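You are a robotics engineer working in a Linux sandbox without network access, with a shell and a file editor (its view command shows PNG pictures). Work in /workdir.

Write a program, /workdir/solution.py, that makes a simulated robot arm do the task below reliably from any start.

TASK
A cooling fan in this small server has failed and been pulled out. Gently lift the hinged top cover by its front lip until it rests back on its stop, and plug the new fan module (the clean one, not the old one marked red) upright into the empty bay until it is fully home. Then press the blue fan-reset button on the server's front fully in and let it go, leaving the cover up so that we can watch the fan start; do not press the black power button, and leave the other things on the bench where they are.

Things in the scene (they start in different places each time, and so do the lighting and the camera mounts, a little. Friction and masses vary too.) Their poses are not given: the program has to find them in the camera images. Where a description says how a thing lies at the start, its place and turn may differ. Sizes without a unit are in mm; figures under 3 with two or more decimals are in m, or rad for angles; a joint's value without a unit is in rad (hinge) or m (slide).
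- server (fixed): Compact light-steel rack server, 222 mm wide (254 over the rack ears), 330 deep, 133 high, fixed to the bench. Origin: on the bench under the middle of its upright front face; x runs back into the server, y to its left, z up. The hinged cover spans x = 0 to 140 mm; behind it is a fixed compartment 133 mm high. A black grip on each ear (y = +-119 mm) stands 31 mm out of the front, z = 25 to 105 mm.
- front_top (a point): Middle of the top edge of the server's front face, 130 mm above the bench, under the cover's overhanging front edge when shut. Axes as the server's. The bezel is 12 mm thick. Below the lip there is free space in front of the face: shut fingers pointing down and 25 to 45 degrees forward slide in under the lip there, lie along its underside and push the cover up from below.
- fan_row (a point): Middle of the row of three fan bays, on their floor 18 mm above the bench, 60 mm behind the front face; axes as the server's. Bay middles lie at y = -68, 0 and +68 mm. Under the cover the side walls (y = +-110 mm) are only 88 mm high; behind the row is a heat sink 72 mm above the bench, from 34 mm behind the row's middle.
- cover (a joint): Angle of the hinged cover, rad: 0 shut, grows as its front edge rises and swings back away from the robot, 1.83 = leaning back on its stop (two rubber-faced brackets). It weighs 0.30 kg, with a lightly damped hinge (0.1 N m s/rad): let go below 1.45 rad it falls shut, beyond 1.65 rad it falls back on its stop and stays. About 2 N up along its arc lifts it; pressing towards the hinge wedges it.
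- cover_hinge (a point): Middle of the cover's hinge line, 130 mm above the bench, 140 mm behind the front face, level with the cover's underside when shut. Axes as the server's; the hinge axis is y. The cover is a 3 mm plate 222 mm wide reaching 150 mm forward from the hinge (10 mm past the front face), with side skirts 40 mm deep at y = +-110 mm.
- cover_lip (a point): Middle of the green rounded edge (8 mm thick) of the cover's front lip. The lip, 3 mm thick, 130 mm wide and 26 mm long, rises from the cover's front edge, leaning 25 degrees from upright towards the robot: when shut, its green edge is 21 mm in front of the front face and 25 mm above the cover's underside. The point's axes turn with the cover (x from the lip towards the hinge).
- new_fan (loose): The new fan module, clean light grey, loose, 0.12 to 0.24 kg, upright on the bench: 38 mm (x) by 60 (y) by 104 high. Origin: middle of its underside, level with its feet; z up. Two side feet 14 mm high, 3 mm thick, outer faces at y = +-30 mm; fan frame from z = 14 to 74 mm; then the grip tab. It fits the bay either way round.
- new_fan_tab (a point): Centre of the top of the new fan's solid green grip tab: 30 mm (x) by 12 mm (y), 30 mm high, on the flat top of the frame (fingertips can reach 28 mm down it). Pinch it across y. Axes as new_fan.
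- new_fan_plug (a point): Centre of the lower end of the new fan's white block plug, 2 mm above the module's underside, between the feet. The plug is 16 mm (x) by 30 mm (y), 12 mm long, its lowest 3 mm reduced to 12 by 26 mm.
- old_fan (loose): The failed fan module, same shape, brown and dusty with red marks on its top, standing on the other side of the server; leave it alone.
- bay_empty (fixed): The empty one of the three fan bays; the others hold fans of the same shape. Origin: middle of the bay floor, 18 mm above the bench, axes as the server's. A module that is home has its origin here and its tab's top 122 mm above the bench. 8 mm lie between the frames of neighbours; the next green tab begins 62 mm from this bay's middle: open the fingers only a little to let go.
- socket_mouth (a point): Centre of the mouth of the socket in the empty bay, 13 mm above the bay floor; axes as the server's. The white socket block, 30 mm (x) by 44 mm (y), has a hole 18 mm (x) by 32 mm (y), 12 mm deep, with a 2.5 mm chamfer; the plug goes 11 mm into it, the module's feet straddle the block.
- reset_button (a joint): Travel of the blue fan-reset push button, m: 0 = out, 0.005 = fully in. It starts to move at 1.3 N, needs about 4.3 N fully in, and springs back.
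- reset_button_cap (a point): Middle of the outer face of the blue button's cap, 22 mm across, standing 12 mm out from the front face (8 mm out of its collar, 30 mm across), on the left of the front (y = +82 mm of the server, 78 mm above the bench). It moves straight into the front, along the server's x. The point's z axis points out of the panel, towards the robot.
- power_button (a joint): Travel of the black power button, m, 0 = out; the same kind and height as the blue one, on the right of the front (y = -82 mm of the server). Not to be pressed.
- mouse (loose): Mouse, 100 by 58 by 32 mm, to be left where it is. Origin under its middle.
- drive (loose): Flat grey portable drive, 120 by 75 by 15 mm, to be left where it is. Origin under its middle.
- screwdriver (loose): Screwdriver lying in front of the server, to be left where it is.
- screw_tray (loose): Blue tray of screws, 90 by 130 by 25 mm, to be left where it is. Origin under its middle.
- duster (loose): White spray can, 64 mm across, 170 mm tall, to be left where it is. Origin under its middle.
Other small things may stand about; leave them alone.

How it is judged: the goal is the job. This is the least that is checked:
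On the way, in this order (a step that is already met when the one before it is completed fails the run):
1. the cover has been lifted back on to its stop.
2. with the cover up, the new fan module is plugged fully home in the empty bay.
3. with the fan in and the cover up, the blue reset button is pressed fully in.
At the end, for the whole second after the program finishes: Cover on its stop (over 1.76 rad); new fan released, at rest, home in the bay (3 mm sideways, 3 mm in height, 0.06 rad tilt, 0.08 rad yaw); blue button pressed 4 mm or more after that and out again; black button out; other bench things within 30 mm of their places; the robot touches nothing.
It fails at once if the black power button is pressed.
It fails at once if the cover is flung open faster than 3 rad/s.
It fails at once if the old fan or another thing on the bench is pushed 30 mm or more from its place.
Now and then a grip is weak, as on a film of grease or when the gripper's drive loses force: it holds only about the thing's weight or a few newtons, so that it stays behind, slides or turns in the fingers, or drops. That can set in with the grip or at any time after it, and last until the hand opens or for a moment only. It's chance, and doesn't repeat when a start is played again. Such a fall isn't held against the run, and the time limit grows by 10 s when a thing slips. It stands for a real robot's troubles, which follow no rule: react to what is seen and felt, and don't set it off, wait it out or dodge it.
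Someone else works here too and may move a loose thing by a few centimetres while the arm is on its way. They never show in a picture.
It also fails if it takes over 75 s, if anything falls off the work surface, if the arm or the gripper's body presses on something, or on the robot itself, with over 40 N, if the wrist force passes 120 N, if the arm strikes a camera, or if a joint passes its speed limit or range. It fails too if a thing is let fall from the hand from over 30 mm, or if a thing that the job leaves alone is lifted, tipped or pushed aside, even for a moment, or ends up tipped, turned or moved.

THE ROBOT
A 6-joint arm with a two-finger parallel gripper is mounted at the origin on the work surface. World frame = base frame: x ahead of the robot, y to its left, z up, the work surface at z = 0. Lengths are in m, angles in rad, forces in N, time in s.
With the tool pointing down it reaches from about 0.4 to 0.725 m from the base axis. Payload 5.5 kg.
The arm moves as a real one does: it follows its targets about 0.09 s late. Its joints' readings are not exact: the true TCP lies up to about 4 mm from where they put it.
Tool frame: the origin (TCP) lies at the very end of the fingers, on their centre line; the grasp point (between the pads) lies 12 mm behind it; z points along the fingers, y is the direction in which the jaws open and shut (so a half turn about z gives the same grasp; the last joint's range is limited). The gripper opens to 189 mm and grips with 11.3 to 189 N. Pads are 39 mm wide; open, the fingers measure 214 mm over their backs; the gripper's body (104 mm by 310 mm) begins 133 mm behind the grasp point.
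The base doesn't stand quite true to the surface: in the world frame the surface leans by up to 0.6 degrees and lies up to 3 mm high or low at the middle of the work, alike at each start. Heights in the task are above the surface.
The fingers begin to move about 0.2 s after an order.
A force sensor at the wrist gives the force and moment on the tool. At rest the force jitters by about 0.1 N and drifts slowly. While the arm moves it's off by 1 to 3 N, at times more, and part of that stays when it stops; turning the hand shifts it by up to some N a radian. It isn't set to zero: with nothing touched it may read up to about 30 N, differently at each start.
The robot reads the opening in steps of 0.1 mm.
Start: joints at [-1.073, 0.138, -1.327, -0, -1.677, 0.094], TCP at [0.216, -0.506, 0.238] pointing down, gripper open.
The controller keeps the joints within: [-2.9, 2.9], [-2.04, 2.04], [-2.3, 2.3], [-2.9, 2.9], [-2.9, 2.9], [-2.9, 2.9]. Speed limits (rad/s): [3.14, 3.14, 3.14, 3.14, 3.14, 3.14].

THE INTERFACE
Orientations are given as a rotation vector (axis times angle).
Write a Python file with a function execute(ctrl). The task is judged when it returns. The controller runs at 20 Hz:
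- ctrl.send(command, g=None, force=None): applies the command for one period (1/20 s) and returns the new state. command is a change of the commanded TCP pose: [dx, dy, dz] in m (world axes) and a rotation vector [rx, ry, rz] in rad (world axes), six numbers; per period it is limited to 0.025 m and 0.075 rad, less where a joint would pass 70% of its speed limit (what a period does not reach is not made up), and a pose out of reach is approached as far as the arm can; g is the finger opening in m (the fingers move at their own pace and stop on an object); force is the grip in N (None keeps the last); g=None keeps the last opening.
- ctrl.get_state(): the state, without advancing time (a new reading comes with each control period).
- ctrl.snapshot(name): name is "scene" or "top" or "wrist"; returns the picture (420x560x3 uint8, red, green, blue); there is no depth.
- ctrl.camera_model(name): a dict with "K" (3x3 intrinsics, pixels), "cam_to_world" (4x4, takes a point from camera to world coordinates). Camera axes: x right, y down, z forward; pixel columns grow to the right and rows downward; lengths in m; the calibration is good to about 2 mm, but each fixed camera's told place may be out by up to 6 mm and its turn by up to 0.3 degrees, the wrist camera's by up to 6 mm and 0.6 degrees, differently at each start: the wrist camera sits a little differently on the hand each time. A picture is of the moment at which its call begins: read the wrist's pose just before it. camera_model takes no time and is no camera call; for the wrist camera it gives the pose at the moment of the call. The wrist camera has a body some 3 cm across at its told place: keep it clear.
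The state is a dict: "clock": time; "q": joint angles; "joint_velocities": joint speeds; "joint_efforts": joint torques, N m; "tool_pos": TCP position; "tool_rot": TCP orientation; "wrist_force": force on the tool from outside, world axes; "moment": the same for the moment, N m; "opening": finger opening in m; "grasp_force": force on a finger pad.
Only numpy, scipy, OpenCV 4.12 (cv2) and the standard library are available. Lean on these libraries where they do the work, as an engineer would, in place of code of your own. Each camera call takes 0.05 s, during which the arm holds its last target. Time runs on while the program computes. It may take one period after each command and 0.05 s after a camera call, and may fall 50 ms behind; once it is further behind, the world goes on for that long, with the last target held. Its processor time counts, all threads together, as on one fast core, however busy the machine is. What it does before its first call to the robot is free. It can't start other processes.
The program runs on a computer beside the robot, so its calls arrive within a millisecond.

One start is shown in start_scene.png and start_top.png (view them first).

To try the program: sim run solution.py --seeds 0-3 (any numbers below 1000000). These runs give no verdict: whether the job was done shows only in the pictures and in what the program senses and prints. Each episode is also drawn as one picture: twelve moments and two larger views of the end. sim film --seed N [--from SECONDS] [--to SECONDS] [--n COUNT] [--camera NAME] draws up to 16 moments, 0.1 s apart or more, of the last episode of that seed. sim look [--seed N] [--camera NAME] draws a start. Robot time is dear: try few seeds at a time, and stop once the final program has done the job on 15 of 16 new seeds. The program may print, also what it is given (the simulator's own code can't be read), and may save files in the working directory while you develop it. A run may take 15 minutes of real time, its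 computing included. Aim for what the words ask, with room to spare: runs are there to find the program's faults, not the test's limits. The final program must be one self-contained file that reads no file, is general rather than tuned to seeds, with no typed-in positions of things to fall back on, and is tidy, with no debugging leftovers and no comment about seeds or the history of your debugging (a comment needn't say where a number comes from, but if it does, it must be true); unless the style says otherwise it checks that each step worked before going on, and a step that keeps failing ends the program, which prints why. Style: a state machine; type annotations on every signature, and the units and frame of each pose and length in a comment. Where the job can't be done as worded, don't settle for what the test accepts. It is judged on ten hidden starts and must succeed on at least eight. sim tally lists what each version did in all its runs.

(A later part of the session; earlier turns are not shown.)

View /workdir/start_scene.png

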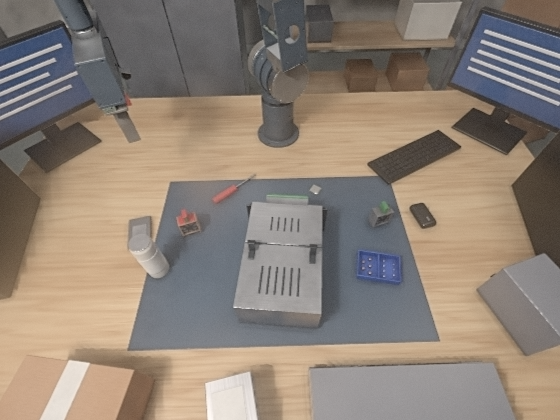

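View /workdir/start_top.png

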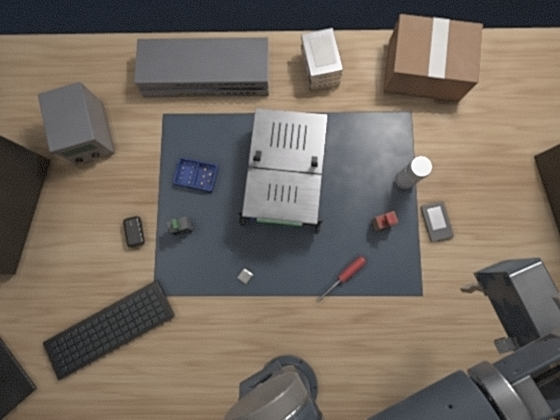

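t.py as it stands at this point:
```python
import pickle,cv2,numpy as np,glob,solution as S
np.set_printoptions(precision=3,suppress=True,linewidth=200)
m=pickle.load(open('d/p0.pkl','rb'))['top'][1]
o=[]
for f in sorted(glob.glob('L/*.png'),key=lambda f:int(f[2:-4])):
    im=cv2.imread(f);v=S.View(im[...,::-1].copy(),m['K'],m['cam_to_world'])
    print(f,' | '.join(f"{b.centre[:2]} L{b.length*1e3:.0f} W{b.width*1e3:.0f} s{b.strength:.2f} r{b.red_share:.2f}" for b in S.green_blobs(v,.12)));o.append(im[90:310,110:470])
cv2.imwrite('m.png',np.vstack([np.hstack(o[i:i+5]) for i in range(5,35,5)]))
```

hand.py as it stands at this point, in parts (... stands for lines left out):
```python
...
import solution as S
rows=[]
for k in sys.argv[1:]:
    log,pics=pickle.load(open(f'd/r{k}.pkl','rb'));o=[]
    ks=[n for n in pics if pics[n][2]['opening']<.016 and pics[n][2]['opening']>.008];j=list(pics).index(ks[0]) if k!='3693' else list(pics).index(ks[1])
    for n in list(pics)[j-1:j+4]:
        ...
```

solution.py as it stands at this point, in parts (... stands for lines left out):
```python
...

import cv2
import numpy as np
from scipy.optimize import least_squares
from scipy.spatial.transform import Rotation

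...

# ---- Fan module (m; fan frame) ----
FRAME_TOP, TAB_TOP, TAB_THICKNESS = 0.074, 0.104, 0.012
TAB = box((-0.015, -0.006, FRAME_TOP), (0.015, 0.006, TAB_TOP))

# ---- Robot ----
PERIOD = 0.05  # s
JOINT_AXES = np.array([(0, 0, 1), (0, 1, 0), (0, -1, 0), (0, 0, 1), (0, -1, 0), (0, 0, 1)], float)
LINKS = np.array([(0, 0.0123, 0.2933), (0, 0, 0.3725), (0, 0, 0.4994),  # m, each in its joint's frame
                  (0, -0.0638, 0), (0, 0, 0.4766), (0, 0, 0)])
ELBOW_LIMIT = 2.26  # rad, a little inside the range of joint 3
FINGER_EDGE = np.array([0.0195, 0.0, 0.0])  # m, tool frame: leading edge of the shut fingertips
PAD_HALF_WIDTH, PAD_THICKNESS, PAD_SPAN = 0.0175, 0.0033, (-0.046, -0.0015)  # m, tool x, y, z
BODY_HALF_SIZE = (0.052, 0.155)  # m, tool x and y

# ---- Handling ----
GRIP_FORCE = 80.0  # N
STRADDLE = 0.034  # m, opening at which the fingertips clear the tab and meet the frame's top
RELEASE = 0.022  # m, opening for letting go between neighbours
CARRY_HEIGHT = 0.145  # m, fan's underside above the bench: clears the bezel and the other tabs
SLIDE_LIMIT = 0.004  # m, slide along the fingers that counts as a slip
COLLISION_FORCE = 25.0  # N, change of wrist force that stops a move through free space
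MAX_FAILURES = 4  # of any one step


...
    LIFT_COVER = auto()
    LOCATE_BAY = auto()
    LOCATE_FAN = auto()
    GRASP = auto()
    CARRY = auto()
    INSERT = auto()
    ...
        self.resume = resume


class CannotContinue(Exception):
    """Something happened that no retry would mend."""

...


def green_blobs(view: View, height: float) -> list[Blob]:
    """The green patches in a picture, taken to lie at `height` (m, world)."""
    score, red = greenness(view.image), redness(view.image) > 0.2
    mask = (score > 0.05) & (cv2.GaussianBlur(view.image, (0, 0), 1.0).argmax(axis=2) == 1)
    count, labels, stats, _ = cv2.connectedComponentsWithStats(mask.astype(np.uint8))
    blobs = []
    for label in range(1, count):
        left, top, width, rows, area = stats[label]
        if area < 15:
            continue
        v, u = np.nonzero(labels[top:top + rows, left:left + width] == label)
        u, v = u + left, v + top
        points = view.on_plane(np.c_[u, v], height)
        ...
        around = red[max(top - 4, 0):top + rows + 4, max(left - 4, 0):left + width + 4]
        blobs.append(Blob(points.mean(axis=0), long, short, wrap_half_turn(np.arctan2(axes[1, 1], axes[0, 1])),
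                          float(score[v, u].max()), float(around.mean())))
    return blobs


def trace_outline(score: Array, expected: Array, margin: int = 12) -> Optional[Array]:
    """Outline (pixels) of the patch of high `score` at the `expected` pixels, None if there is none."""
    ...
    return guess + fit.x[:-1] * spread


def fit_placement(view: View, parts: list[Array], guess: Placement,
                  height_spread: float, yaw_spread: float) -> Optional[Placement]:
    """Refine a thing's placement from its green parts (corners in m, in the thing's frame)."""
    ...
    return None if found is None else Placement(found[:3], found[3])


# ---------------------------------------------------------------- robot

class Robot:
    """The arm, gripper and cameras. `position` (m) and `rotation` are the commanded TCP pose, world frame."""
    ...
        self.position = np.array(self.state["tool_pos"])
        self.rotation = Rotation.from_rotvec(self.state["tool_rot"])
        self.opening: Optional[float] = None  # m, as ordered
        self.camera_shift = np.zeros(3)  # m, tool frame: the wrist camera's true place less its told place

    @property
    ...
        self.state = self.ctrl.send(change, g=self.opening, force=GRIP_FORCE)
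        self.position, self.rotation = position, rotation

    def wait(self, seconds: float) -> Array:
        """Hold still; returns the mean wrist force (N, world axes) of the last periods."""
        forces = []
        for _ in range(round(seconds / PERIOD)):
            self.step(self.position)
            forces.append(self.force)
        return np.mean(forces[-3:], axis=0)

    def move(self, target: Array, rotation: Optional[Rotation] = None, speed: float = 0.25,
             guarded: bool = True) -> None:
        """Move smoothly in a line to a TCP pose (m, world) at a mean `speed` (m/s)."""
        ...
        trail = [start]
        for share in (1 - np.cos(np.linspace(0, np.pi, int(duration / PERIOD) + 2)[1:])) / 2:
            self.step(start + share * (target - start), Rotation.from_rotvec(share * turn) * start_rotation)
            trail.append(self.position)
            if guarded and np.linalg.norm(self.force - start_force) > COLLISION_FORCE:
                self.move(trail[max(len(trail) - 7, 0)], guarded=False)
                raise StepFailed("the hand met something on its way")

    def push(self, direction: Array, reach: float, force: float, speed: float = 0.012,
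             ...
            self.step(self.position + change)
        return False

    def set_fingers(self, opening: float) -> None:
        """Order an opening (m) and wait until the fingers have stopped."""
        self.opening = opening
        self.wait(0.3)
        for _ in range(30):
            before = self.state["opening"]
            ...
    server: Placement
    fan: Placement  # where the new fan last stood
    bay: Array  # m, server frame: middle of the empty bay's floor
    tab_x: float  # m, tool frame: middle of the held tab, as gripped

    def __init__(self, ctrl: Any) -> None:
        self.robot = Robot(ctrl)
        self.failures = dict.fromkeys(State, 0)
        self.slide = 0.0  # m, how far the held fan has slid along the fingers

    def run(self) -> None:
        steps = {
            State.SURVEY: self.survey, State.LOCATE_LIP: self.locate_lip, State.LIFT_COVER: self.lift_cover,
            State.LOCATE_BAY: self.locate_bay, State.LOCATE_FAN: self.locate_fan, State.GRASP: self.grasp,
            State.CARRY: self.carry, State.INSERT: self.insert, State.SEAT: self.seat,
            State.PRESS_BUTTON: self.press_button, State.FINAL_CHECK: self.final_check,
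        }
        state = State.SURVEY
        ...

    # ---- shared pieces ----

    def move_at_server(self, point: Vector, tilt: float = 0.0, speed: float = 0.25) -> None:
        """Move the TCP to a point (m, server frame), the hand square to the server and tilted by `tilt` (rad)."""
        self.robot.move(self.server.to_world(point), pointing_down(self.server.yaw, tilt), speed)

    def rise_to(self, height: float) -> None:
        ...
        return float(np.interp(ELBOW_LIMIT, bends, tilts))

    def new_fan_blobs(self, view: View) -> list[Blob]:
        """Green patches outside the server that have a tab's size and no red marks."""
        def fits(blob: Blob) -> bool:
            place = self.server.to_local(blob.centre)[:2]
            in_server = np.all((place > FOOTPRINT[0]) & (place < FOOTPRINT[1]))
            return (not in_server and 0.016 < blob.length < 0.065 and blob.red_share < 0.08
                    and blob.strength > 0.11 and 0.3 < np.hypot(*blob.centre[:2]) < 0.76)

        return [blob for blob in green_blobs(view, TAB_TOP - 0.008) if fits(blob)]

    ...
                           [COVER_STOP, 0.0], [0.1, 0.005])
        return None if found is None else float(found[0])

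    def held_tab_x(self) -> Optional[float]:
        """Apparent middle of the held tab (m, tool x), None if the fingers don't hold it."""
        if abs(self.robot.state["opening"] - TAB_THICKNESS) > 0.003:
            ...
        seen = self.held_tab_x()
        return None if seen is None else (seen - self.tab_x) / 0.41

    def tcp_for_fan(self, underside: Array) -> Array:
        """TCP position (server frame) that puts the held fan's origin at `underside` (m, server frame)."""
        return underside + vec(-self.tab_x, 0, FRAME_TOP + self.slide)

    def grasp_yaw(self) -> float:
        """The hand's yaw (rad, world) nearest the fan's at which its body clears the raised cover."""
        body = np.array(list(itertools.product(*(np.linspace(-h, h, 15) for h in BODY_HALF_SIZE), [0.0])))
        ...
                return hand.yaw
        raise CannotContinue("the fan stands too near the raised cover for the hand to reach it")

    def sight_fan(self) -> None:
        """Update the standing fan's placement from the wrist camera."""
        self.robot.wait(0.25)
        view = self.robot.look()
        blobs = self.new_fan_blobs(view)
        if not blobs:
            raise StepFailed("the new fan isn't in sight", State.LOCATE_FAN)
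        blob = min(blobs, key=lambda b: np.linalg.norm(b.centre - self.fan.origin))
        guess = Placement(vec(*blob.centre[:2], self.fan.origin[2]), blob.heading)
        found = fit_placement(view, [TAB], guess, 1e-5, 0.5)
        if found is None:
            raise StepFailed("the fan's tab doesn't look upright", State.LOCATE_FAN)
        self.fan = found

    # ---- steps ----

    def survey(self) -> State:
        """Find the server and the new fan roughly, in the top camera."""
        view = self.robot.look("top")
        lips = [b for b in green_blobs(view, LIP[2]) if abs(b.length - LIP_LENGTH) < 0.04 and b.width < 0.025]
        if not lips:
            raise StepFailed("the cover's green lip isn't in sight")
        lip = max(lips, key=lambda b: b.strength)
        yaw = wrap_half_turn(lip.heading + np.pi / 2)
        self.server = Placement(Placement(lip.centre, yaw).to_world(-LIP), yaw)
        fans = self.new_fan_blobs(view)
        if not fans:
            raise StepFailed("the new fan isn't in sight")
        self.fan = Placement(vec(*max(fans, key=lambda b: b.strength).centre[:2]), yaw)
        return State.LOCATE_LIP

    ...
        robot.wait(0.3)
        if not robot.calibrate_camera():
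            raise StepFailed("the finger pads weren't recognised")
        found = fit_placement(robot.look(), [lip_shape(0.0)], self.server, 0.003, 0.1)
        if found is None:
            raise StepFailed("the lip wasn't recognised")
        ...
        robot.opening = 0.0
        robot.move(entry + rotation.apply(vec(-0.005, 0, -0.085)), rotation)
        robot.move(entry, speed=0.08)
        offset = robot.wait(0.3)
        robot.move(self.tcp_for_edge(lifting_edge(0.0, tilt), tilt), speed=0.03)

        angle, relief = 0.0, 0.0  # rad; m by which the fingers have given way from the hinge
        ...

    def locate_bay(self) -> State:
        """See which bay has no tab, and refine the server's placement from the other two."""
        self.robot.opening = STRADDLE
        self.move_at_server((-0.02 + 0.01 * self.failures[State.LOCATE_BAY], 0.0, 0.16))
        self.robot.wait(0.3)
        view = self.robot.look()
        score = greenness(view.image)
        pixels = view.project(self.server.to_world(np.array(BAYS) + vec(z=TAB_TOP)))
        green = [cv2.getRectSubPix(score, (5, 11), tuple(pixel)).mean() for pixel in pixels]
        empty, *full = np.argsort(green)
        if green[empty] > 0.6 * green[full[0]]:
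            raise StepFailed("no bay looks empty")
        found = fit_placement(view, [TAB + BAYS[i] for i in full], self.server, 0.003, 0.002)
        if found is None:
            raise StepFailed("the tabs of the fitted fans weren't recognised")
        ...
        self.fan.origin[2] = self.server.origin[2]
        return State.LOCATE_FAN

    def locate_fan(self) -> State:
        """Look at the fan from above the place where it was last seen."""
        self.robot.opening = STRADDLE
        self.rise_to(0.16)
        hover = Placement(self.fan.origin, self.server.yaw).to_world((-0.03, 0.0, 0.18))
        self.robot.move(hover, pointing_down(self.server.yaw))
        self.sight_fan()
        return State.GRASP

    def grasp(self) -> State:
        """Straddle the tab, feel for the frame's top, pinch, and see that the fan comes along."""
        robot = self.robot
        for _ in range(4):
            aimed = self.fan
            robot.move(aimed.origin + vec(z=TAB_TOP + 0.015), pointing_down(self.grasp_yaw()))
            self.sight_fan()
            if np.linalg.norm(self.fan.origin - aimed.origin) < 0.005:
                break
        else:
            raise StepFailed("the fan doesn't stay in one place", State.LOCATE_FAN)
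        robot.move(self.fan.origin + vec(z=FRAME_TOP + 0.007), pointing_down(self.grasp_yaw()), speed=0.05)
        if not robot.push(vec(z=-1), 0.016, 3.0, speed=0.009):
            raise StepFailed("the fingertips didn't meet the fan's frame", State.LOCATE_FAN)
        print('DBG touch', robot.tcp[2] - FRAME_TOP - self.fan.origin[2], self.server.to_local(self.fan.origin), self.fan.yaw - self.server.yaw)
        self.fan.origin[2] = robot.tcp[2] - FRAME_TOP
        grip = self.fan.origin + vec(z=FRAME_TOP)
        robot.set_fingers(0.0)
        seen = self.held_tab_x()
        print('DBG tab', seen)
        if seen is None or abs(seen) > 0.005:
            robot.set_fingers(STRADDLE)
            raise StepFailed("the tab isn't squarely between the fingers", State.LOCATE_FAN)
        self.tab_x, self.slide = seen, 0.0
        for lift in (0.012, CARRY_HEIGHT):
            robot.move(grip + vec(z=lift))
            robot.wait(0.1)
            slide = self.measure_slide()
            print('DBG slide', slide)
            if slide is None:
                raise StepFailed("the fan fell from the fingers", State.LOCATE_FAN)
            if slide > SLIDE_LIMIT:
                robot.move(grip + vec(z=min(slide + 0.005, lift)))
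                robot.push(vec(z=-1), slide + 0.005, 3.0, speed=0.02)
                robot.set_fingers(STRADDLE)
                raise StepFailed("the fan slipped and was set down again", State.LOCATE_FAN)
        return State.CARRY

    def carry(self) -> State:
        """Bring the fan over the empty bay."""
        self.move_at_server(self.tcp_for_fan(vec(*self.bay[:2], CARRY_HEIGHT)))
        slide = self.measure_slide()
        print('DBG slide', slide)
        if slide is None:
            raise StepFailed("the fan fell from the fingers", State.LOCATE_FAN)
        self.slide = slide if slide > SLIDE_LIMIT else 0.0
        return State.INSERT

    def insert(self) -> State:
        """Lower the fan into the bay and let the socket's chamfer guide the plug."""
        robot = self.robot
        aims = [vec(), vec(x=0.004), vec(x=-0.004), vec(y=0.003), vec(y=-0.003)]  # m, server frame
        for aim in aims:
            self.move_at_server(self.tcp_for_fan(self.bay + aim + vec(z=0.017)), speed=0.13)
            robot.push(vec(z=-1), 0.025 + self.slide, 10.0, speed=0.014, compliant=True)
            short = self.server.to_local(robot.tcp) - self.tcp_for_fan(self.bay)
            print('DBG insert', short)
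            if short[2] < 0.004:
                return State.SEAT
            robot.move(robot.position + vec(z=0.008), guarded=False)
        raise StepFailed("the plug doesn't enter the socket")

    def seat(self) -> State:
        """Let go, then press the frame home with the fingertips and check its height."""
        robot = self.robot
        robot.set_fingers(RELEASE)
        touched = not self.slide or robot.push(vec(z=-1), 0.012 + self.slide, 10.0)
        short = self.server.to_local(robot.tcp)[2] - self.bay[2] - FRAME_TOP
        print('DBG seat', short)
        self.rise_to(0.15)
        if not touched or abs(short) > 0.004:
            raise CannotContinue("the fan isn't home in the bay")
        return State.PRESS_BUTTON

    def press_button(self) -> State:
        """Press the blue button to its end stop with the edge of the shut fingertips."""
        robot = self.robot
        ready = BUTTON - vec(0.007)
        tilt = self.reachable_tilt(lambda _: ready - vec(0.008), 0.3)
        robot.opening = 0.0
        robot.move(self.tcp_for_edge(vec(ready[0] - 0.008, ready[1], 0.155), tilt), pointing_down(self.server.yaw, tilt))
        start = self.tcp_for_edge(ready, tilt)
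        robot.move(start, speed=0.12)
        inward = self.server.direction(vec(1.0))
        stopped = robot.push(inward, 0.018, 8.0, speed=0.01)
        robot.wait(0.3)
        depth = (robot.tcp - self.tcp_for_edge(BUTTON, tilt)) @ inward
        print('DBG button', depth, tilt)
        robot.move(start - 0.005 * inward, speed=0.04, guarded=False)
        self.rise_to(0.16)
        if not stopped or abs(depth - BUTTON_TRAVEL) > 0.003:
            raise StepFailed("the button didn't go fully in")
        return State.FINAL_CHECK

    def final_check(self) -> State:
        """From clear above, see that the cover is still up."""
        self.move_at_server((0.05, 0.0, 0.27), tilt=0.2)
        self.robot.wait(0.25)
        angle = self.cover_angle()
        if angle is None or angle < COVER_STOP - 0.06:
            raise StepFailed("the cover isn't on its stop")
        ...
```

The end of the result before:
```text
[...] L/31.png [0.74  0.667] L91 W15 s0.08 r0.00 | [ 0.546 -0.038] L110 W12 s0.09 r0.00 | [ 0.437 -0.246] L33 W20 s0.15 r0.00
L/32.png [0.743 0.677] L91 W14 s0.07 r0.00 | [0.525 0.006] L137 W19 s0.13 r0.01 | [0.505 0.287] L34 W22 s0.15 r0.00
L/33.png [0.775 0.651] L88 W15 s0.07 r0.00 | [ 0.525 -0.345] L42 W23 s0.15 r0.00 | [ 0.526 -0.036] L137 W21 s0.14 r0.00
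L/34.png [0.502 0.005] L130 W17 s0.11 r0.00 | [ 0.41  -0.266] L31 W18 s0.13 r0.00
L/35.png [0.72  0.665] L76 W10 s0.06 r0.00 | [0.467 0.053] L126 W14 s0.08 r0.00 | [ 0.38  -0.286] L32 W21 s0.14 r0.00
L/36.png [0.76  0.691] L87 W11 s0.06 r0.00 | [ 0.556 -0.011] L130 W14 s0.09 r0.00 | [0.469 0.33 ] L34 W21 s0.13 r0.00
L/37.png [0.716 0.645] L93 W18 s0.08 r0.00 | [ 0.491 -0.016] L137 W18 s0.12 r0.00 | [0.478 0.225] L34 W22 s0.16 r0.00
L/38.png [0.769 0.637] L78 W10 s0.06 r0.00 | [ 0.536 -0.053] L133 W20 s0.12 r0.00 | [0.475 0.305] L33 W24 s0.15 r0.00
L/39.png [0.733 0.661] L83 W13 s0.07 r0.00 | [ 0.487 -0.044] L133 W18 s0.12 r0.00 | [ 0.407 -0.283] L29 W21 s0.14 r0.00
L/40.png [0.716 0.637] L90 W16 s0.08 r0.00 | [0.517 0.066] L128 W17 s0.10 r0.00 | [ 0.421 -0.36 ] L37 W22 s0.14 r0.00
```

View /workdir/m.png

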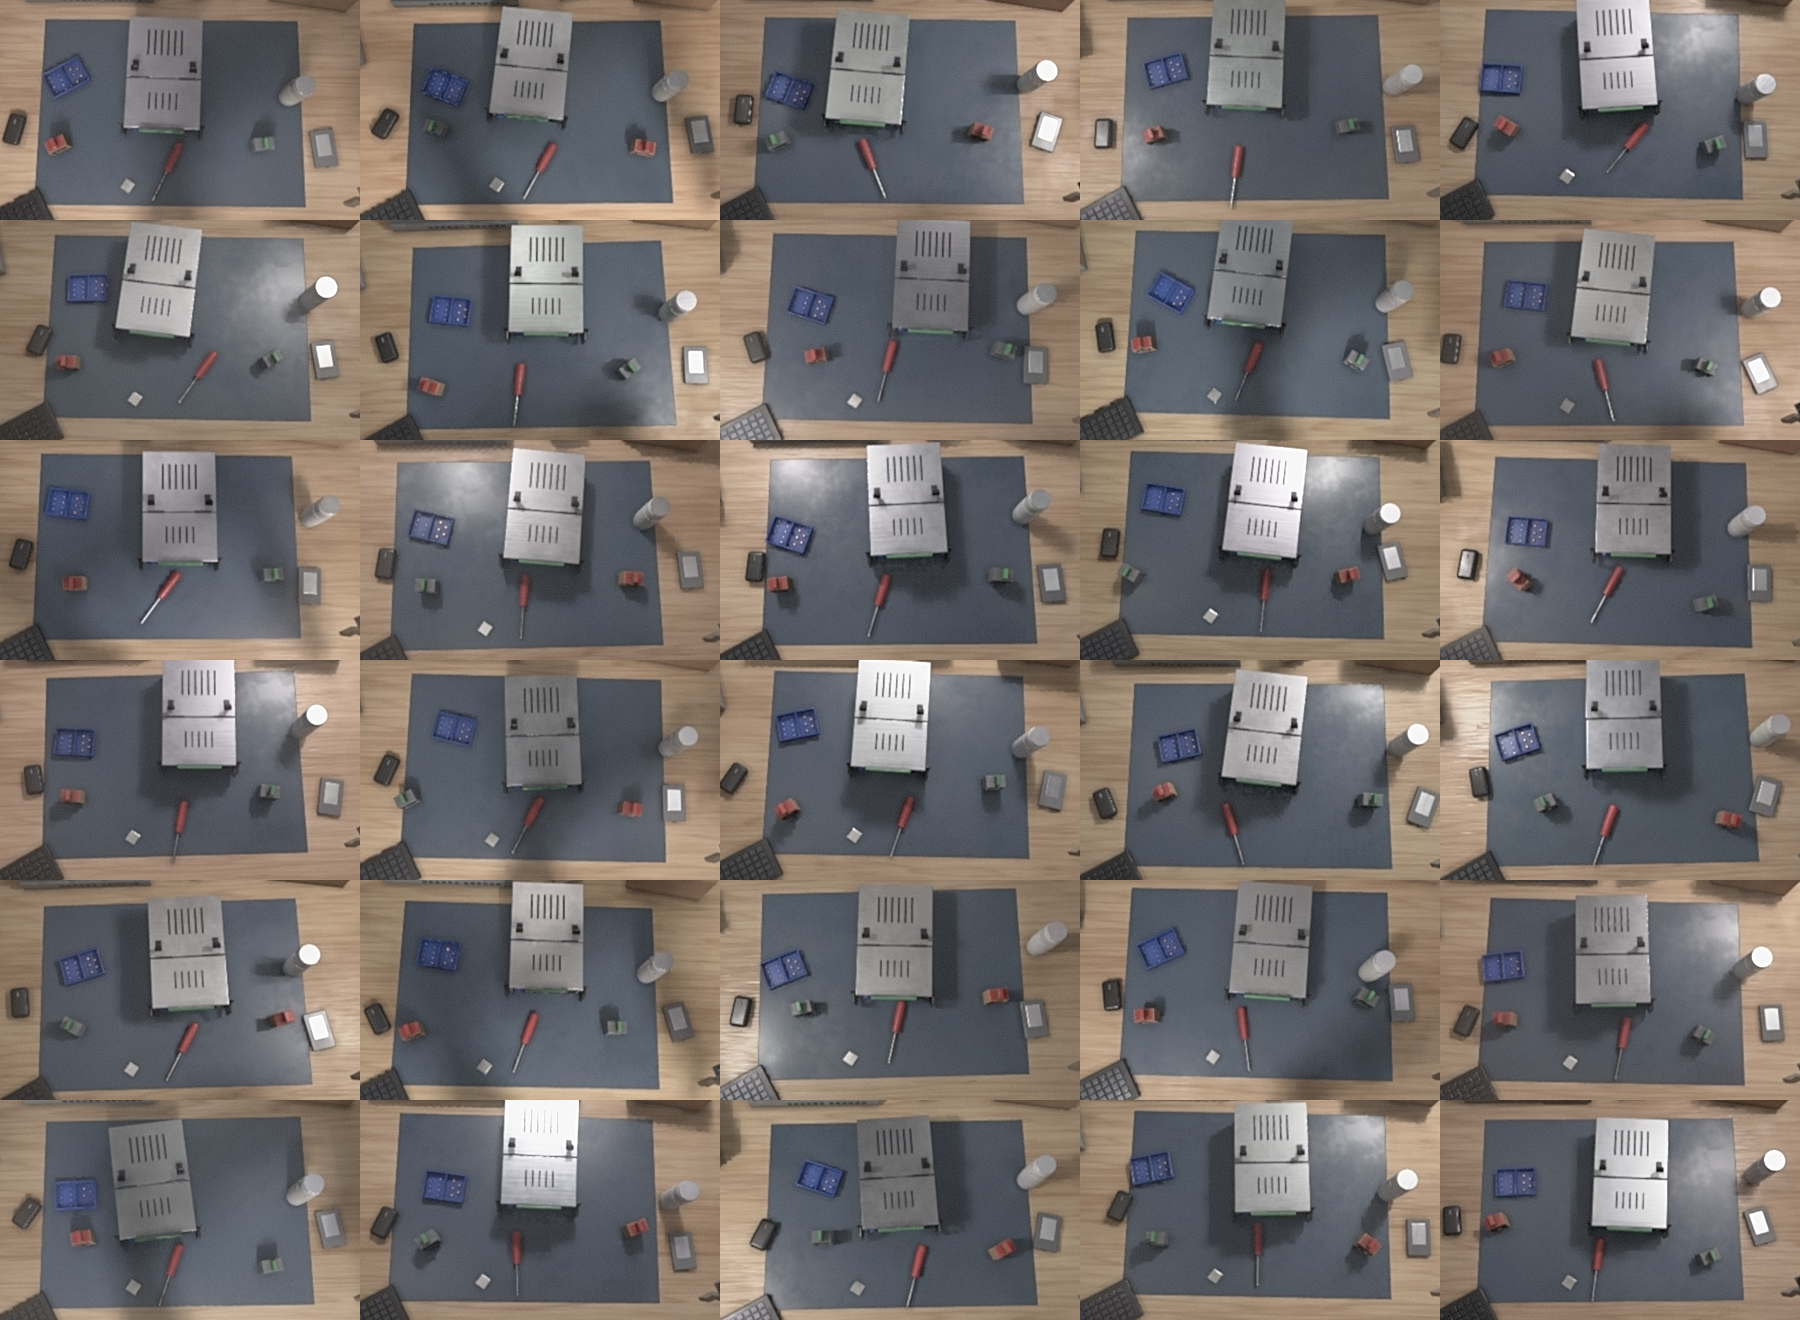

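```bash
cd /workdir; python3 - <<'E'
import re
s=open('solution.py').read()
def rep(a,b,n=1):
    global s
    assert s.count(a)>=1,a
    s=s.replace(a,b)
def between(a,b,new):
    global s
    i=s.index(a);j=s.index(b,i);s=s[:i]+new+s[j:]
rep("from scipy.optimize","from scipy.ndimage import gaussian_filter, gaussian_filter1d, map_coordinates\nfrom scipy.optimize")
rep("(score > 0.05)","(score > 0.04)")
rep("""TAB = box((-0.015, -0.006, FRAME_TOP), (0.015, 0.006, TAB_TOP))
""","""TAB_HALF_LENGTH = 0.015
TAB = box((-TAB_HALF_LENGTH, -TAB_THICKNESS / 2, FRAME_TOP), (TAB_HALF_LENGTH, TAB_THICKNESS / 2, TAB_TOP))
PLUG_HALF_SIZE = np.array([0.008, 0.015])  # x, y
PLUG_PLAY = 0.001  # each way in the socket
PLUG_DEPTH = 0.011
""")
rep("""BODY_HALF_SIZE = (0.052, 0.155)  # m, tool x and y
""","""BODY_HALF_SIZE = (0.052, 0.155)  # m, tool x and y
SENSOR_TO_TCP = 0.311  # m, along tool z
REACH = (0.3, 0.76)  # m, from the base axis
""")
rep("MAX_FAILURES =","HOME_TOLERANCE = 0.003  # m, in height\nMAX_PLUG_TRIES = 9\nMAX_FAILURES =")
rep("""        if area < 15:
            continue
""","""        if area < 15:
            continue
""")
rep("""    return blobs

""","""    return [blob for blob in blobs if blob.strength > 0.065 and REACH[0] < np.hypot(*blob.centre[:2]) < REACH[1]]

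""")
rep("""    \"\"\"The green patches in a picture, taken""","""    \"\"\"The green patches within the arm's reach, taken""")
rep("""            return (not in_server and 0.016 < blob.length < 0.065 and blob.red_share < 0.08
                    and blob.strength > 0.11 and 0.3 < np.hypot(*blob.centre[:2]) < 0.76)
""","""            return not in_server and 0.016 < blob.length < 0.07 and blob.red_share < 0.08
""")
rep("""# ---------------------------------------------------------------- robot
""",'''def held_tab_edge(view: View) -> Optional[Array]:
    """Ray to the top edge of the held tab that faces away from the camera, None if no tab is there.

    The view is in the tool frame; the result is the ray's point (m) at the level of a fully gripped tab's top.
    """
    level = FRAME_TOP - TAB_TOP
    xs = np.arange(0.020, -0.028, -0.0002)
    lines = [view.project(np.c_[xs, np.full((len(xs), 2), (y, level))]) for y in np.linspace(-0.002, 0.002, 5)]
    u, v = np.moveaxis(np.array(lines), 2, 0)
    colour = np.array([map_coordinates(channel, [v, u], output=float, order=1).mean(axis=0)
                       for channel in cv2.split(view.image)])
    green = (colour[1] - np.maximum(colour[0], colour[2])) / (colour[1] + 10)
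    evidence = np.cumsum(np.clip(green - 0.06, -0.05, 0.05))
    if evidence.max() < 1.0:
        return None
    contrast = np.linalg.norm(gaussian_filter1d(np.sqrt(colour), 3, order=1), axis=0)
    near_end = np.exp(-0.5 * ((xs - xs[evidence.argmax()]) / 0.002) ** 2)
    return vec(xs[(contrast * near_end).argmax()], 0.0, level)


class SocketSearch:
    """Odds of where the plug fits, as offsets from the place seen (m, server x and y)."""
    CELL = 0.00025  # m

    def __init__(self) -> None:
        axis = np.arange(-40, 41) * self.CELL
        self.offsets = np.stack(np.meshgrid(axis, axis, indexing="ij"), axis=-1)
        self.odds = (1 + np.sum((self.offsets / (0.003, 0.002)) ** 2, axis=-1)) ** -2.5

    def best(self) -> Array:
        smooth = gaussian_filter(self.odds, 0.7 * PLUG_PLAY / self.CELL)
        return self.offsets.reshape(-1, 2)[smooth.argmax()]

    def note_miss(self, tried: Array, contact: Array) -> None:
        """Learn from a plug at offset `tried` that met the rim at `contact` (m, from the plug's middle)."""
        error = tried - self.offsets
        overhang = np.sign(error) * (np.abs(error) > 0.8 * PLUG_PLAY)
        sides = np.abs(overhang).sum(axis=-1)
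        agreement = overhang @ np.clip(contact / PLUG_HALF_SIZE, -1, 1)
        explains = (sides > 0) & (agreement > np.where(sides == 1, 0.4, -0.3))
        self.odds *= np.where(explains, 1.0, np.where(sides > 0, 0.1, 0.01))


# ---------------------------------------------------------------- robot
''')
between("    @property\n    def force","    @property\n    def tcp",'''    @property
    def wrench(self) -> Array:
        """Wrist force (N) and moment (N m) in world axes, with the sensor's offset."""
        return np.r_[self.state["wrist_force"], self.state["moment"]]

    @property
    def force(self) -> Array:
        return self.wrench[:3]

''')
between("    def wait(","    def move(",'''    def wait(self, seconds: float) -> Array:
        """Hold still; returns the mean wrench of the last periods."""
        wrenches = []
        for _ in range(round(seconds / PERIOD)):
            self.step(self.position)
            wrenches.append(self.wrench)
        return np.mean(wrenches[-3:], axis=0)

''')
between("    def push(","    def set_fingers",'''    def push(self, direction: Array, reach: float, force: float, speed: float) -> Optional[Array]:
        """Advance along a unit `direction` (world) at `speed` (m/s) until resisted by `force` (N).

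        Returns the wrench of the contact, or None if there was none within `reach` (m).
        """
        offset, start = self.wait(0.3), self.position
        while (self.position - start) @ direction < reach:
            if (offset[:3] - self.force) @ direction > force:
                return self.wait(0.15) - offset
            self.step(self.position + direction * speed * PERIOD)
        return None

''')
rep("""            trail.append(self.position)
""","""            trail.append(self.position)
            if self.holding and self.state["opening"] < TAB_THICKNESS / 2:
                raise FanLost("the fan fell from the fingers")
""")
rep("""        self.camera_shift = np.zeros(3)""","""        self.holding = False
        self.camera_shift = np.zeros(3)""")
rep("""        self.opening = opening
        self.wait(0.3)""","""        self.opening, self.holding = opening, False
        self.wait(0.3)""")
rep("class CannotContinue",'''class FanLost(StepFailed):
    """The fan is no longer in the fingers, or not where it was expected."""

    def __init__(self, why: str) -> None:
        super().__init__(why, State.SEARCH_FAN)


class CannotContinue''')
rep("    GRASP = auto()","    SEARCH_FAN = auto()\n    GRASP = auto()")
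rep("""            State.LOCATE_BAY: self.locate_bay, State.LOCATE_FAN: self.locate_fan, State.GRASP: self.grasp,
            State.CARRY: self.carry, State.INSERT: self.insert, State.SEAT: self.seat,
""","""            State.LOCATE_BAY: self.locate_bay, State.LOCATE_FAN: self.locate_fan, State.SEARCH_FAN: self.search_fan,
            State.GRASP: self.grasp, State.CARRY: self.carry, State.INSERT: self.insert, State.SEAT: self.seat,
""")
between("    def held_tab_x","    def tcp_for_fan",'''    def fan_in_bay(self) -> bool:
        return np.abs(self.server.to_local(self.fan.origin) - self.bay)[:2].max() < 0.025

    def measure_slide(self) -> float:
        """How far the held fan has slid along the fingers since it was gripped (m)."""
        view = self.robot.look(in_tool_frame=True)
        edge, camera = held_tab_edge(view), view.pose[:3, 3]
        if edge is None or self.robot.state["opening"] < TAB_THICKNESS / 2:
            raise FanLost("the fan fell from the fingers")
        slide = (edge[0] - self.tab_x + TAB_HALF_LENGTH) * (edge[2] - camera[2]) / (camera[0] - edge[0])
        print('DBG slide', round(slide, 4))
        return float(slide) if slide > SLIDE_LIMIT else 0.0

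''')
rep("""        \"\"\"Green patches outside the server that have a tab's size and no red marks.\"\"\"""","""        \"\"\"Green patches outside the server that have a tab's size and no red marks.\"\"\"""")
between("    def sight_fan","    # ---- steps",'''    def sight_fan(self) -> None:
        """Update the standing fan's placement from the wrist camera."""
        self.robot.wait(0.25)
        view, guess = self.robot.look(), self.fan
        if not self.fan_in_bay():
            blobs = self.new_fan_blobs(view)
            if not blobs:
                raise FanLost("the new fan isn't in sight")
            blob = min(blobs, key=lambda b: np.linalg.norm(b.centre - self.fan.origin))
            guess = Placement(vec(*blob.centre[:2], self.fan.origin[2]), blob.heading)
        found = fit_placement(view, [TAB], guess, 0.5)
        if found is None:
            raise FanLost("the fan's tab wasn't recognised")
        self.fan = found

    def look_into_server(self, attempt: int = 0) -> View:
        """A wrist picture from straight above the row of bays; each attempt stands a little differently."""
        self.rise_to(0.16)
        self.robot.opening = STRADDLE
        self.move_at_server((-0.02 - 0.01 * attempt, 0.0, 0.16))
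        self.robot.wait(0.3)
        return self.robot.look()

    def tab_in_bay(self, view: View) -> Optional[Placement]:
        """The new fan's placement (world) if its tab shows in the bay that was empty."""
        home = Placement(self.server.to_world(self.bay), self.server.yaw)
        return fit_placement(view, [TAB], home, 0.1)

''')
between("def fit_placement","def held_tab_edge",'''def fit_placement(view: View, parts: list[Array], guess: Placement, yaw_spread: float,
                  height_spread: float = 0.0) -> Optional[Placement]:
    """Refine a thing's placement from its green parts (corners in m, in the thing's frame)."""
    found = fit_shapes(view, greenness(view.image), lambda x: [Placement(x[:3], x[3]).to_world(p) for p in parts],
                       [*guess.origin, guess.yaw], [0.01, 0.01, height_spread, yaw_spread])
    return None if found is None else Placement(found[:3], found[3])


''')
rep("self.server, 0.003, 0.1)","self.server, 0.1, height_spread=0.003)")
rep("self.server, 0.003, 0.002)","self.server, 0.002)")
rep("""        fans = self.new_fan_blobs(view)
""","""        fans = self.new_fan_blobs(view) or self.new_fan_blobs(self.robot.look("scene"))
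""")
rep("offset = robot.wait(0.3)\n","offset = robot.wait(0.3)[:3]\n")
between("        self.robot.opening = STRADDLE\n        self.move_at_server((-0.02 + ","        score = green","        view = self.look_into_server(self.failures[State.LOCATE_BAY])\n")
between("    def locate_fan","    def press_button",'''    def locate_fan(self) -> State:
        """Look at the fan from above the place where it was last seen."""
        self.robot.opening = STRADDLE
        self.rise_to(0.16)
        hover = Placement(self.fan.origin, self.server.yaw).to_world((-0.03, 0.0, 0.18))
        self.robot.move(hover, pointing_down(self.server.yaw))
        self.sight_fan()
        return State.GRASP

    def search_fan(self) -> State:
        """After a fall or a loss from sight: look for the fan in the bay, then on the bench."""
        self.robot.set_fingers(RELEASE)
        view = self.look_into_server(self.failures[State.SEARCH_FAN])
        in_bay = self.tab_in_bay(view)
        if in_bay is not None:
            self.fan = in_bay
            return State.GRASP
        for blobs in (self.new_fan_blobs(view), *(self.new_fan_blobs(self.robot.look(c)) for c in ("top", "scene"))):
            if blobs:
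                centre = max(blobs, key=lambda b: b.strength).centre
                self.fan = Placement(vec(*centre[:2], self.server.origin[2]), self.server.yaw)
                return State.LOCATE_FAN
        raise StepFailed("the new fan is neither in its bay nor on the bench")

    def grasp(self) -> State:
        """Straddle the tab, feel for the frame's top, pinch, and see that the fan comes along."""
        robot = self.robot
        in_bay = self.fan_in_bay()
        headroom = 0.007 + (PLUG_DEPTH if in_bay else 0.0)  # m; in the bay it may stand on the socket
        for _ in range(4):
            aimed = self.fan
            robot.move(aimed.origin + vec(z=TAB_TOP + 0.008 + headroom), pointing_down(self.grasp_yaw()))
            self.sight_fan()
            if np.linalg.norm(self.fan.origin - aimed.origin) < 0.005:
                break
        else:
            raise StepFailed("the fan doesn't stay in one place", State.LOCATE_FAN)
        robot.move(self.fan.origin + vec(z=FRAME_TOP + headroom), pointing_down(self.grasp_yaw()), speed=0.05)
        if robot.push(DOWN, headroom + 0.009, 3.0, speed=0.009) is None:
            raise FanLost("the fingertips didn't meet the frame of an upright fan")
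        print('DBG touch', round(robot.tcp[2] - FRAME_TOP - self.fan.origin[2], 4), self.server.to_local(self.fan.origin), round(self.fan.yaw - self.server.yaw, 2))
        self.slide = 0.0
        if in_bay and self.height_above_home() < HOME_TOLERANCE:
            return State.SEAT
        grip = vec(*robot.position[:2], robot.tcp[2])  # m, world

        robot.set_fingers(0.0)
        edge = held_tab_edge(robot.look(in_tool_frame=True))
        print('DBG tab', edge, robot.state['opening'])
        if edge is None or abs(edge[0] + TAB_HALF_LENGTH) > 0.006 or abs(robot.state["opening"] - TAB_THICKNESS) > 0.002:
            robot.set_fingers(STRADDLE)
            raise FanLost("the tab isn't squarely between the fingers")
        self.tab_x, robot.holding = edge[0] + TAB_HALF_LENGTH, True
        for lift in (0.016,) if in_bay else (0.016, CARRY_HEIGHT):
            robot.move(grip + vec(z=lift), guarded=False)
            robot.wait(0.15)
            slide = self.measure_slide()
            if slide:
                robot.move(grip + vec(z=min(slide + 0.006, lift)), guarded=False)
                robot.push(DOWN, slide + 0.012, 3.0, speed=0.02)
                robot.set_fingers(STRADDLE)
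                raise StepFailed("the fan slipped and was set down again", State.GRASP)
        return State.INSERT if in_bay else State.CARRY

    def carry(self) -> State:
        """Bring the fan over the empty bay."""
        self.move_at_server(self.tcp_for_fan(vec(*self.bay[:2], CARRY_HEIGHT)))
        self.slide = self.measure_slide()
        return State.INSERT

    def insert(self) -> State:
        """Lower the plug into the socket; if it meets the rim, aim again by where the contact is felt."""
        robot, search = self.robot, SocketSearch()
        for _ in range(MAX_PLUG_TRIES):
            aim = self.bay + vec(*search.best())
            if self.height_above_home() < 0.03:  # a run-up lets the joints settle on the new line
                self.move_at_server(self.tcp_for_fan(aim + vec(z=0.035)), speed=0.1, guarded=False)
            self.move_at_server(self.tcp_for_fan(aim + vec(z=PLUG_DEPTH + 0.006)), speed=0.13)
            wrench = robot.push(DOWN, PLUG_DEPTH + 0.014 + self.slide, 7.0, speed=0.013)
            self.slide = self.measure_slide()
            print('DBG insert', self.server.to_local(robot.tcp) - self.tcp_for_fan(self.bay))
            if wrench is None:
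                raise FanLost("nothing stopped the hand in the bay")
            if self.height_above_home() < (SLIDE_LIMIT + 0.001 if self.slide else HOME_TOLERANCE):
                return State.SEAT
            force, moment = self.server.to_local(self.server.origin + wrench.reshape(2, 3))
            arm = SENSOR_TO_TCP + FRAME_TOP + self.slide - 0.003  # m, from the sensor down to the plug
            contact = np.array([-moment[1] - arm * force[0], moment[0] - arm * force[1]]) / force[2]
            print('DBG contact', contact)
            search.note_miss((self.server.to_local(robot.tcp) - self.tcp_for_fan(self.bay))[:2], contact)
            robot.move(robot.position + vec(z=0.012), guarded=False)
        raise StepFailed("the plug doesn't enter the socket")

    def seat(self) -> State:
        """Let go, and check by touch and by sight that the fan is home."""
        robot = self.robot
        robot.set_fingers(RELEASE)
        if self.slide:
            robot.push(DOWN, self.slide + 0.01, 7.0, speed=0.013)
            self.slide = 0.0
        height = self.height_above_home()
        seen = self.tab_in_bay(self.look_into_server())
        print('DBG seat', round(height, 4), seen and (self.server.to_local(seen.origin) - self.bay, round(seen.yaw - self.server.yaw, 3)))
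        if abs(height) > HOME_TOLERANCE or seen is None or np.linalg.norm(self.server.to_local(seen.origin) - self.bay) > 0.004:
            raise FanLost("the fan isn't home in the bay")
        return State.PRESS_BUTTON

''')
rep('''    def grasp_yaw''','''    def height_above_home(self) -> float:
        """How far the fan at the fingertips is above its seat (m)."""
        return float((self.server.to_local(self.robot.tcp) - self.tcp_for_fan(self.bay))[2])

    def grasp_yaw''')
rep("tilt: float = 0.0, speed: float = 0.25) -> None:","tilt: float = 0.0, speed: float = 0.25, guarded: bool = True) -> None:")
rep("pointing_down(self.server.yaw, tilt), speed)","pointing_down(self.server.yaw, tilt), speed, guarded)")
rep("# ---- Robot ----\n","# ---- Robot ----\nDOWN = np.array([0.0, 0.0, -1.0])  # world\n")
rep("    tab_x: float  # m, tool frame: middle of the held tab, as gripped\n","")
rep("        self.slide = 0.0  # m, how","        self.tab_x = 0.0  # m, tool frame: middle of the held tab, as gripped\n        self.slide = 0.0  # m, how")
rep("""        stopped = robot.push(inward, 0.018, 8.0, speed=0.01)
        robot.wait(0.3)""","""        stopped = robot.push(inward, 0.018, 8.0, speed=0.008) is not None
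        robot.wait(0.2)""")
rep("abs(depth - BUTTON_TRAVEL) > 0.003","not -0.001 < depth - BUTTON_TRAVEL < 0.004")
open('solution.py','w').write(s)
E
cat > t2.py <<'E'
import pickle,glob,numpy as np,solution as S,v
sh={9214:[.0021,.0043,.0037],661:[.0038,-.0011,.0014],3693:[-.0003,.0004,.0048],281:[-.0011,-.0004,-.001],9139:[-.0052,-.0011,-.0008],5959:[.0006,.0012,.0041],1154:[.0002,.0012,.0045],9595:[-.0006,-.0025,.0036],6054:[.0028,.0043,-.0004]}
for k,d in sh.items():
    log,pics=pickle.load(open(f'd/r{k}.pkl','rb'));o=[]
    for n,(im,m,st) in pics.items():
        if .008<st['opening']<.016 or 'final' in n:
            T=np.linalg.inv(v.pose(st))@m['cam_to_world'];T[:3,3]+=d;e=S.held_tab_edge(S.View(im,m['K'],T));o.append(None if e is None else round(float(e[0])*1e3+15,1))
    print(k,o)
E
python3 t2.py; python3 t.py | awk -F'|' '{print NF, $0}' | cut -c1-110
```

```text
9214 [2.4, 2.4, 1.4, 1.8, None]
661 [0.6, 0.6, 0.8, 0.6, None]
3693 [1.8, 1.6, 1.6, 1.6, 1.4, None]
281 [2.0, 1.8, 1.8, 2.0, None]
9139 [1.4, 1.4, 1.4, 1.6, None]
5959 [2.6, 2.4, 2.6, 2.6, None]
1154 [0.4, 0.4, 0.6, 1.2]
9595 [1.8, 1.8, 1.6, 2.4, 2.4, 2.2, 2.2, 2.2, 2.0, 2.2, 2.2, 2.4]
6054 [0.2, 0.2, 0.4, 0.0, None]
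2 L/1.png [0.471 0.095] L131 W21 s0.13 r0.00 | [0.395 0.336] L35 W25 s0.17 r0.00
2 L/2.png [ 0.496 -0.222] L39 W27 s0.16 r0.00 | [ 0.498 -0.045] L131 W20 s0.12 r0.00
2 L/3.png [ 0.561 -0.072] L136 W24 s0.15 r0.00 | [0.458 0.339] L35 W25 s0.18 r0.00
2 L/4.png [0.541 0.281] L40 W22 s0.15 r0.00 | [ 0.511 -0.017] L130 W18 s0.11 r0.00
2 L/5.png [0.534 0.098] L131 W19 s0.13 r0.00 | [ 0.482 -0.282] L37 W29 s0.18 r0.00
2 L/6.png [0.486 0.041] L130 W17 s0.10 r0.00 | [ 0.446 -0.266] L35 W24 s0.15 r0.00
2 L/11.png [0.525 0.025] L126 W17 s0.11 r0.00 | [0.509 0.31 ] L36 W26 s0.16 r0.00
2 L/12.png [0.51  0.098] L138 W23 s0.14 r0.00 | [0.467 0.362] L40 W27 s0.17 r0.00
2 L/13.png [0.556 0.032] L135 W21 s0.12 r0.00 | [ 0.501 -0.285] L35 W26 s0.15 r0.00
2 L/14.png [ 0.55  -0.018] L138 W21 s0.15 r0.00 | [ 0.441 -0.3  ] L35 W26 s0.18 r0.00
2 L/15.png [0.536 0.071] L130 W18 s0.10 r0.00 | [ 0.462 -0.295] L31 W22 s0.12 r0.00
2 L/16.png [ 0.536 -0.033] L134 W21 s0.12 r0.00 | [ 0.432 -0.282] L32 W24 s0.14 r0.00
2 L/17.png [ 0.543 -0.107] L135 W19 s0.12 r0.00 | [ 0.486 -0.334] L41 W29 s0.18 r0.00
2 L/18.png [0.567 0.034] L129 W22 s0.12 r0.00 | [ 0.456 -0.308] L41 W22 s0.16 r0.00
2 L/19.png [0.512 0.022] L134 W19 s0.11 r0.00 | [ 0.438 -0.274] L32 W20 s0.11 r0.00
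2 L/20.png [ 0.507 -0.02 ] L127 W16 s0.11 r0.00 | [ 0.474 -0.296] L34 W24 s0.14 r0.00
2 L/21.png [ 0.508 -0.018] L134 W18 s0.10 r0.00 | [0.453 0.334] L34 W22 s0.12 r0.00
2 L/22.png [ 0.53  -0.044] L139 W20 s0.14 r0.00 | [ 0.471 -0.324] L38 W26 s0.18 r0.00
2 L/23.png [ 0.528 -0.011] L132 W18 s0.12 r0.00 | [0.492 0.386] L34 W24 s0.15 r0.00
2 L/24.png [ 0.53  -0.057] L137 W19 s0.13 r0.00 | [ 0.387 -0.274] L36 W25 s0.17 r0.00
2 L/25.png [ 0.555 -0.073] L128 W18 s0.09 r0.00 | [ 0.482 -0.287] L30 W21 s0.12 r0.00
2 L/26.png [ 0.495 -0.027] L131 W17 s0.10 r0.00 | [0.472 0.395] L31 W22 s0.15 r0.00
2 L/27.png [0.547 0.022] L130 W18 s0.11 r0.00 | [ 0.512 -0.306] L35 W21 s0.14 r0.00
2 L/28.png [ 0.508 -0.01 ] L134 W20 s0.13 r0.00 | [ 0.455 -0.353] L36 W24 s0.15 r0.00
2 L/29.png [ 0.547 -0.033] L140 W19 s0.13 r0.00 | [0.459 0.216] L37 W21 s0.14 r0.00
2 L/30.png [ 0.49  -0.045] L134 W17 s0.11 r0.00 | [0.451 0.317] L33 W24 s0.14 r0.00
2 L/31.png [ 0.546 -0.038] L121 W14 s0.09 r0.00 | [ 0.437 -0.245] L33 W22 s0.15 r0.00
2 L/32.png [0.525 0.004] L139 W20 s0.13 r0.01 | [0.506 0.287] L37 W23 s0.15 r0.00
2 L/33.png [ 0.525 -0.344] L44 W25 s0.15 r0.00 | [ 0.526 -0.037] L137 W21 s0.14 r0.00
2 L/34.png [0.502 0.005] L134 W18 s0.11 r0.00 | [ 0.411 -0.266] L33 W20 s0.13 r0.00
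2 L/35.png [0.468 0.052] L130 W17 s0.08 r0.00 | [ 0.38  -0.287] L34 W23 s0.14 r0.00
2 L/36.png [ 0.557 -0.01 ] L131 W17 s0.09 r0.00 | [0.469 0.331] L36 W23 s0.13 r0.00
2 L/37.png [ 0.491 -0.017] L137 W19 s0.12 r0.00 | [0.478 0.224] L35 W24 s0.16 r0.00
2 L/38.png [ 0.535 -0.054] L137 W21 s0.12 r0.00 | [0.475 0.304] L37 W25 s0.15 r0.00
2 L/39.png [ 0.488 -0.042] L134 W20 s0.12 r0.00 | [ 0.407 -0.284] L32 W23 s0.14 r0.00
2 L/40.png [0.517 0.064] L129 W18 s0.10 r0.00 | [ 0.421 -0.36 ] L38 W23 s0.14 r0.00
```

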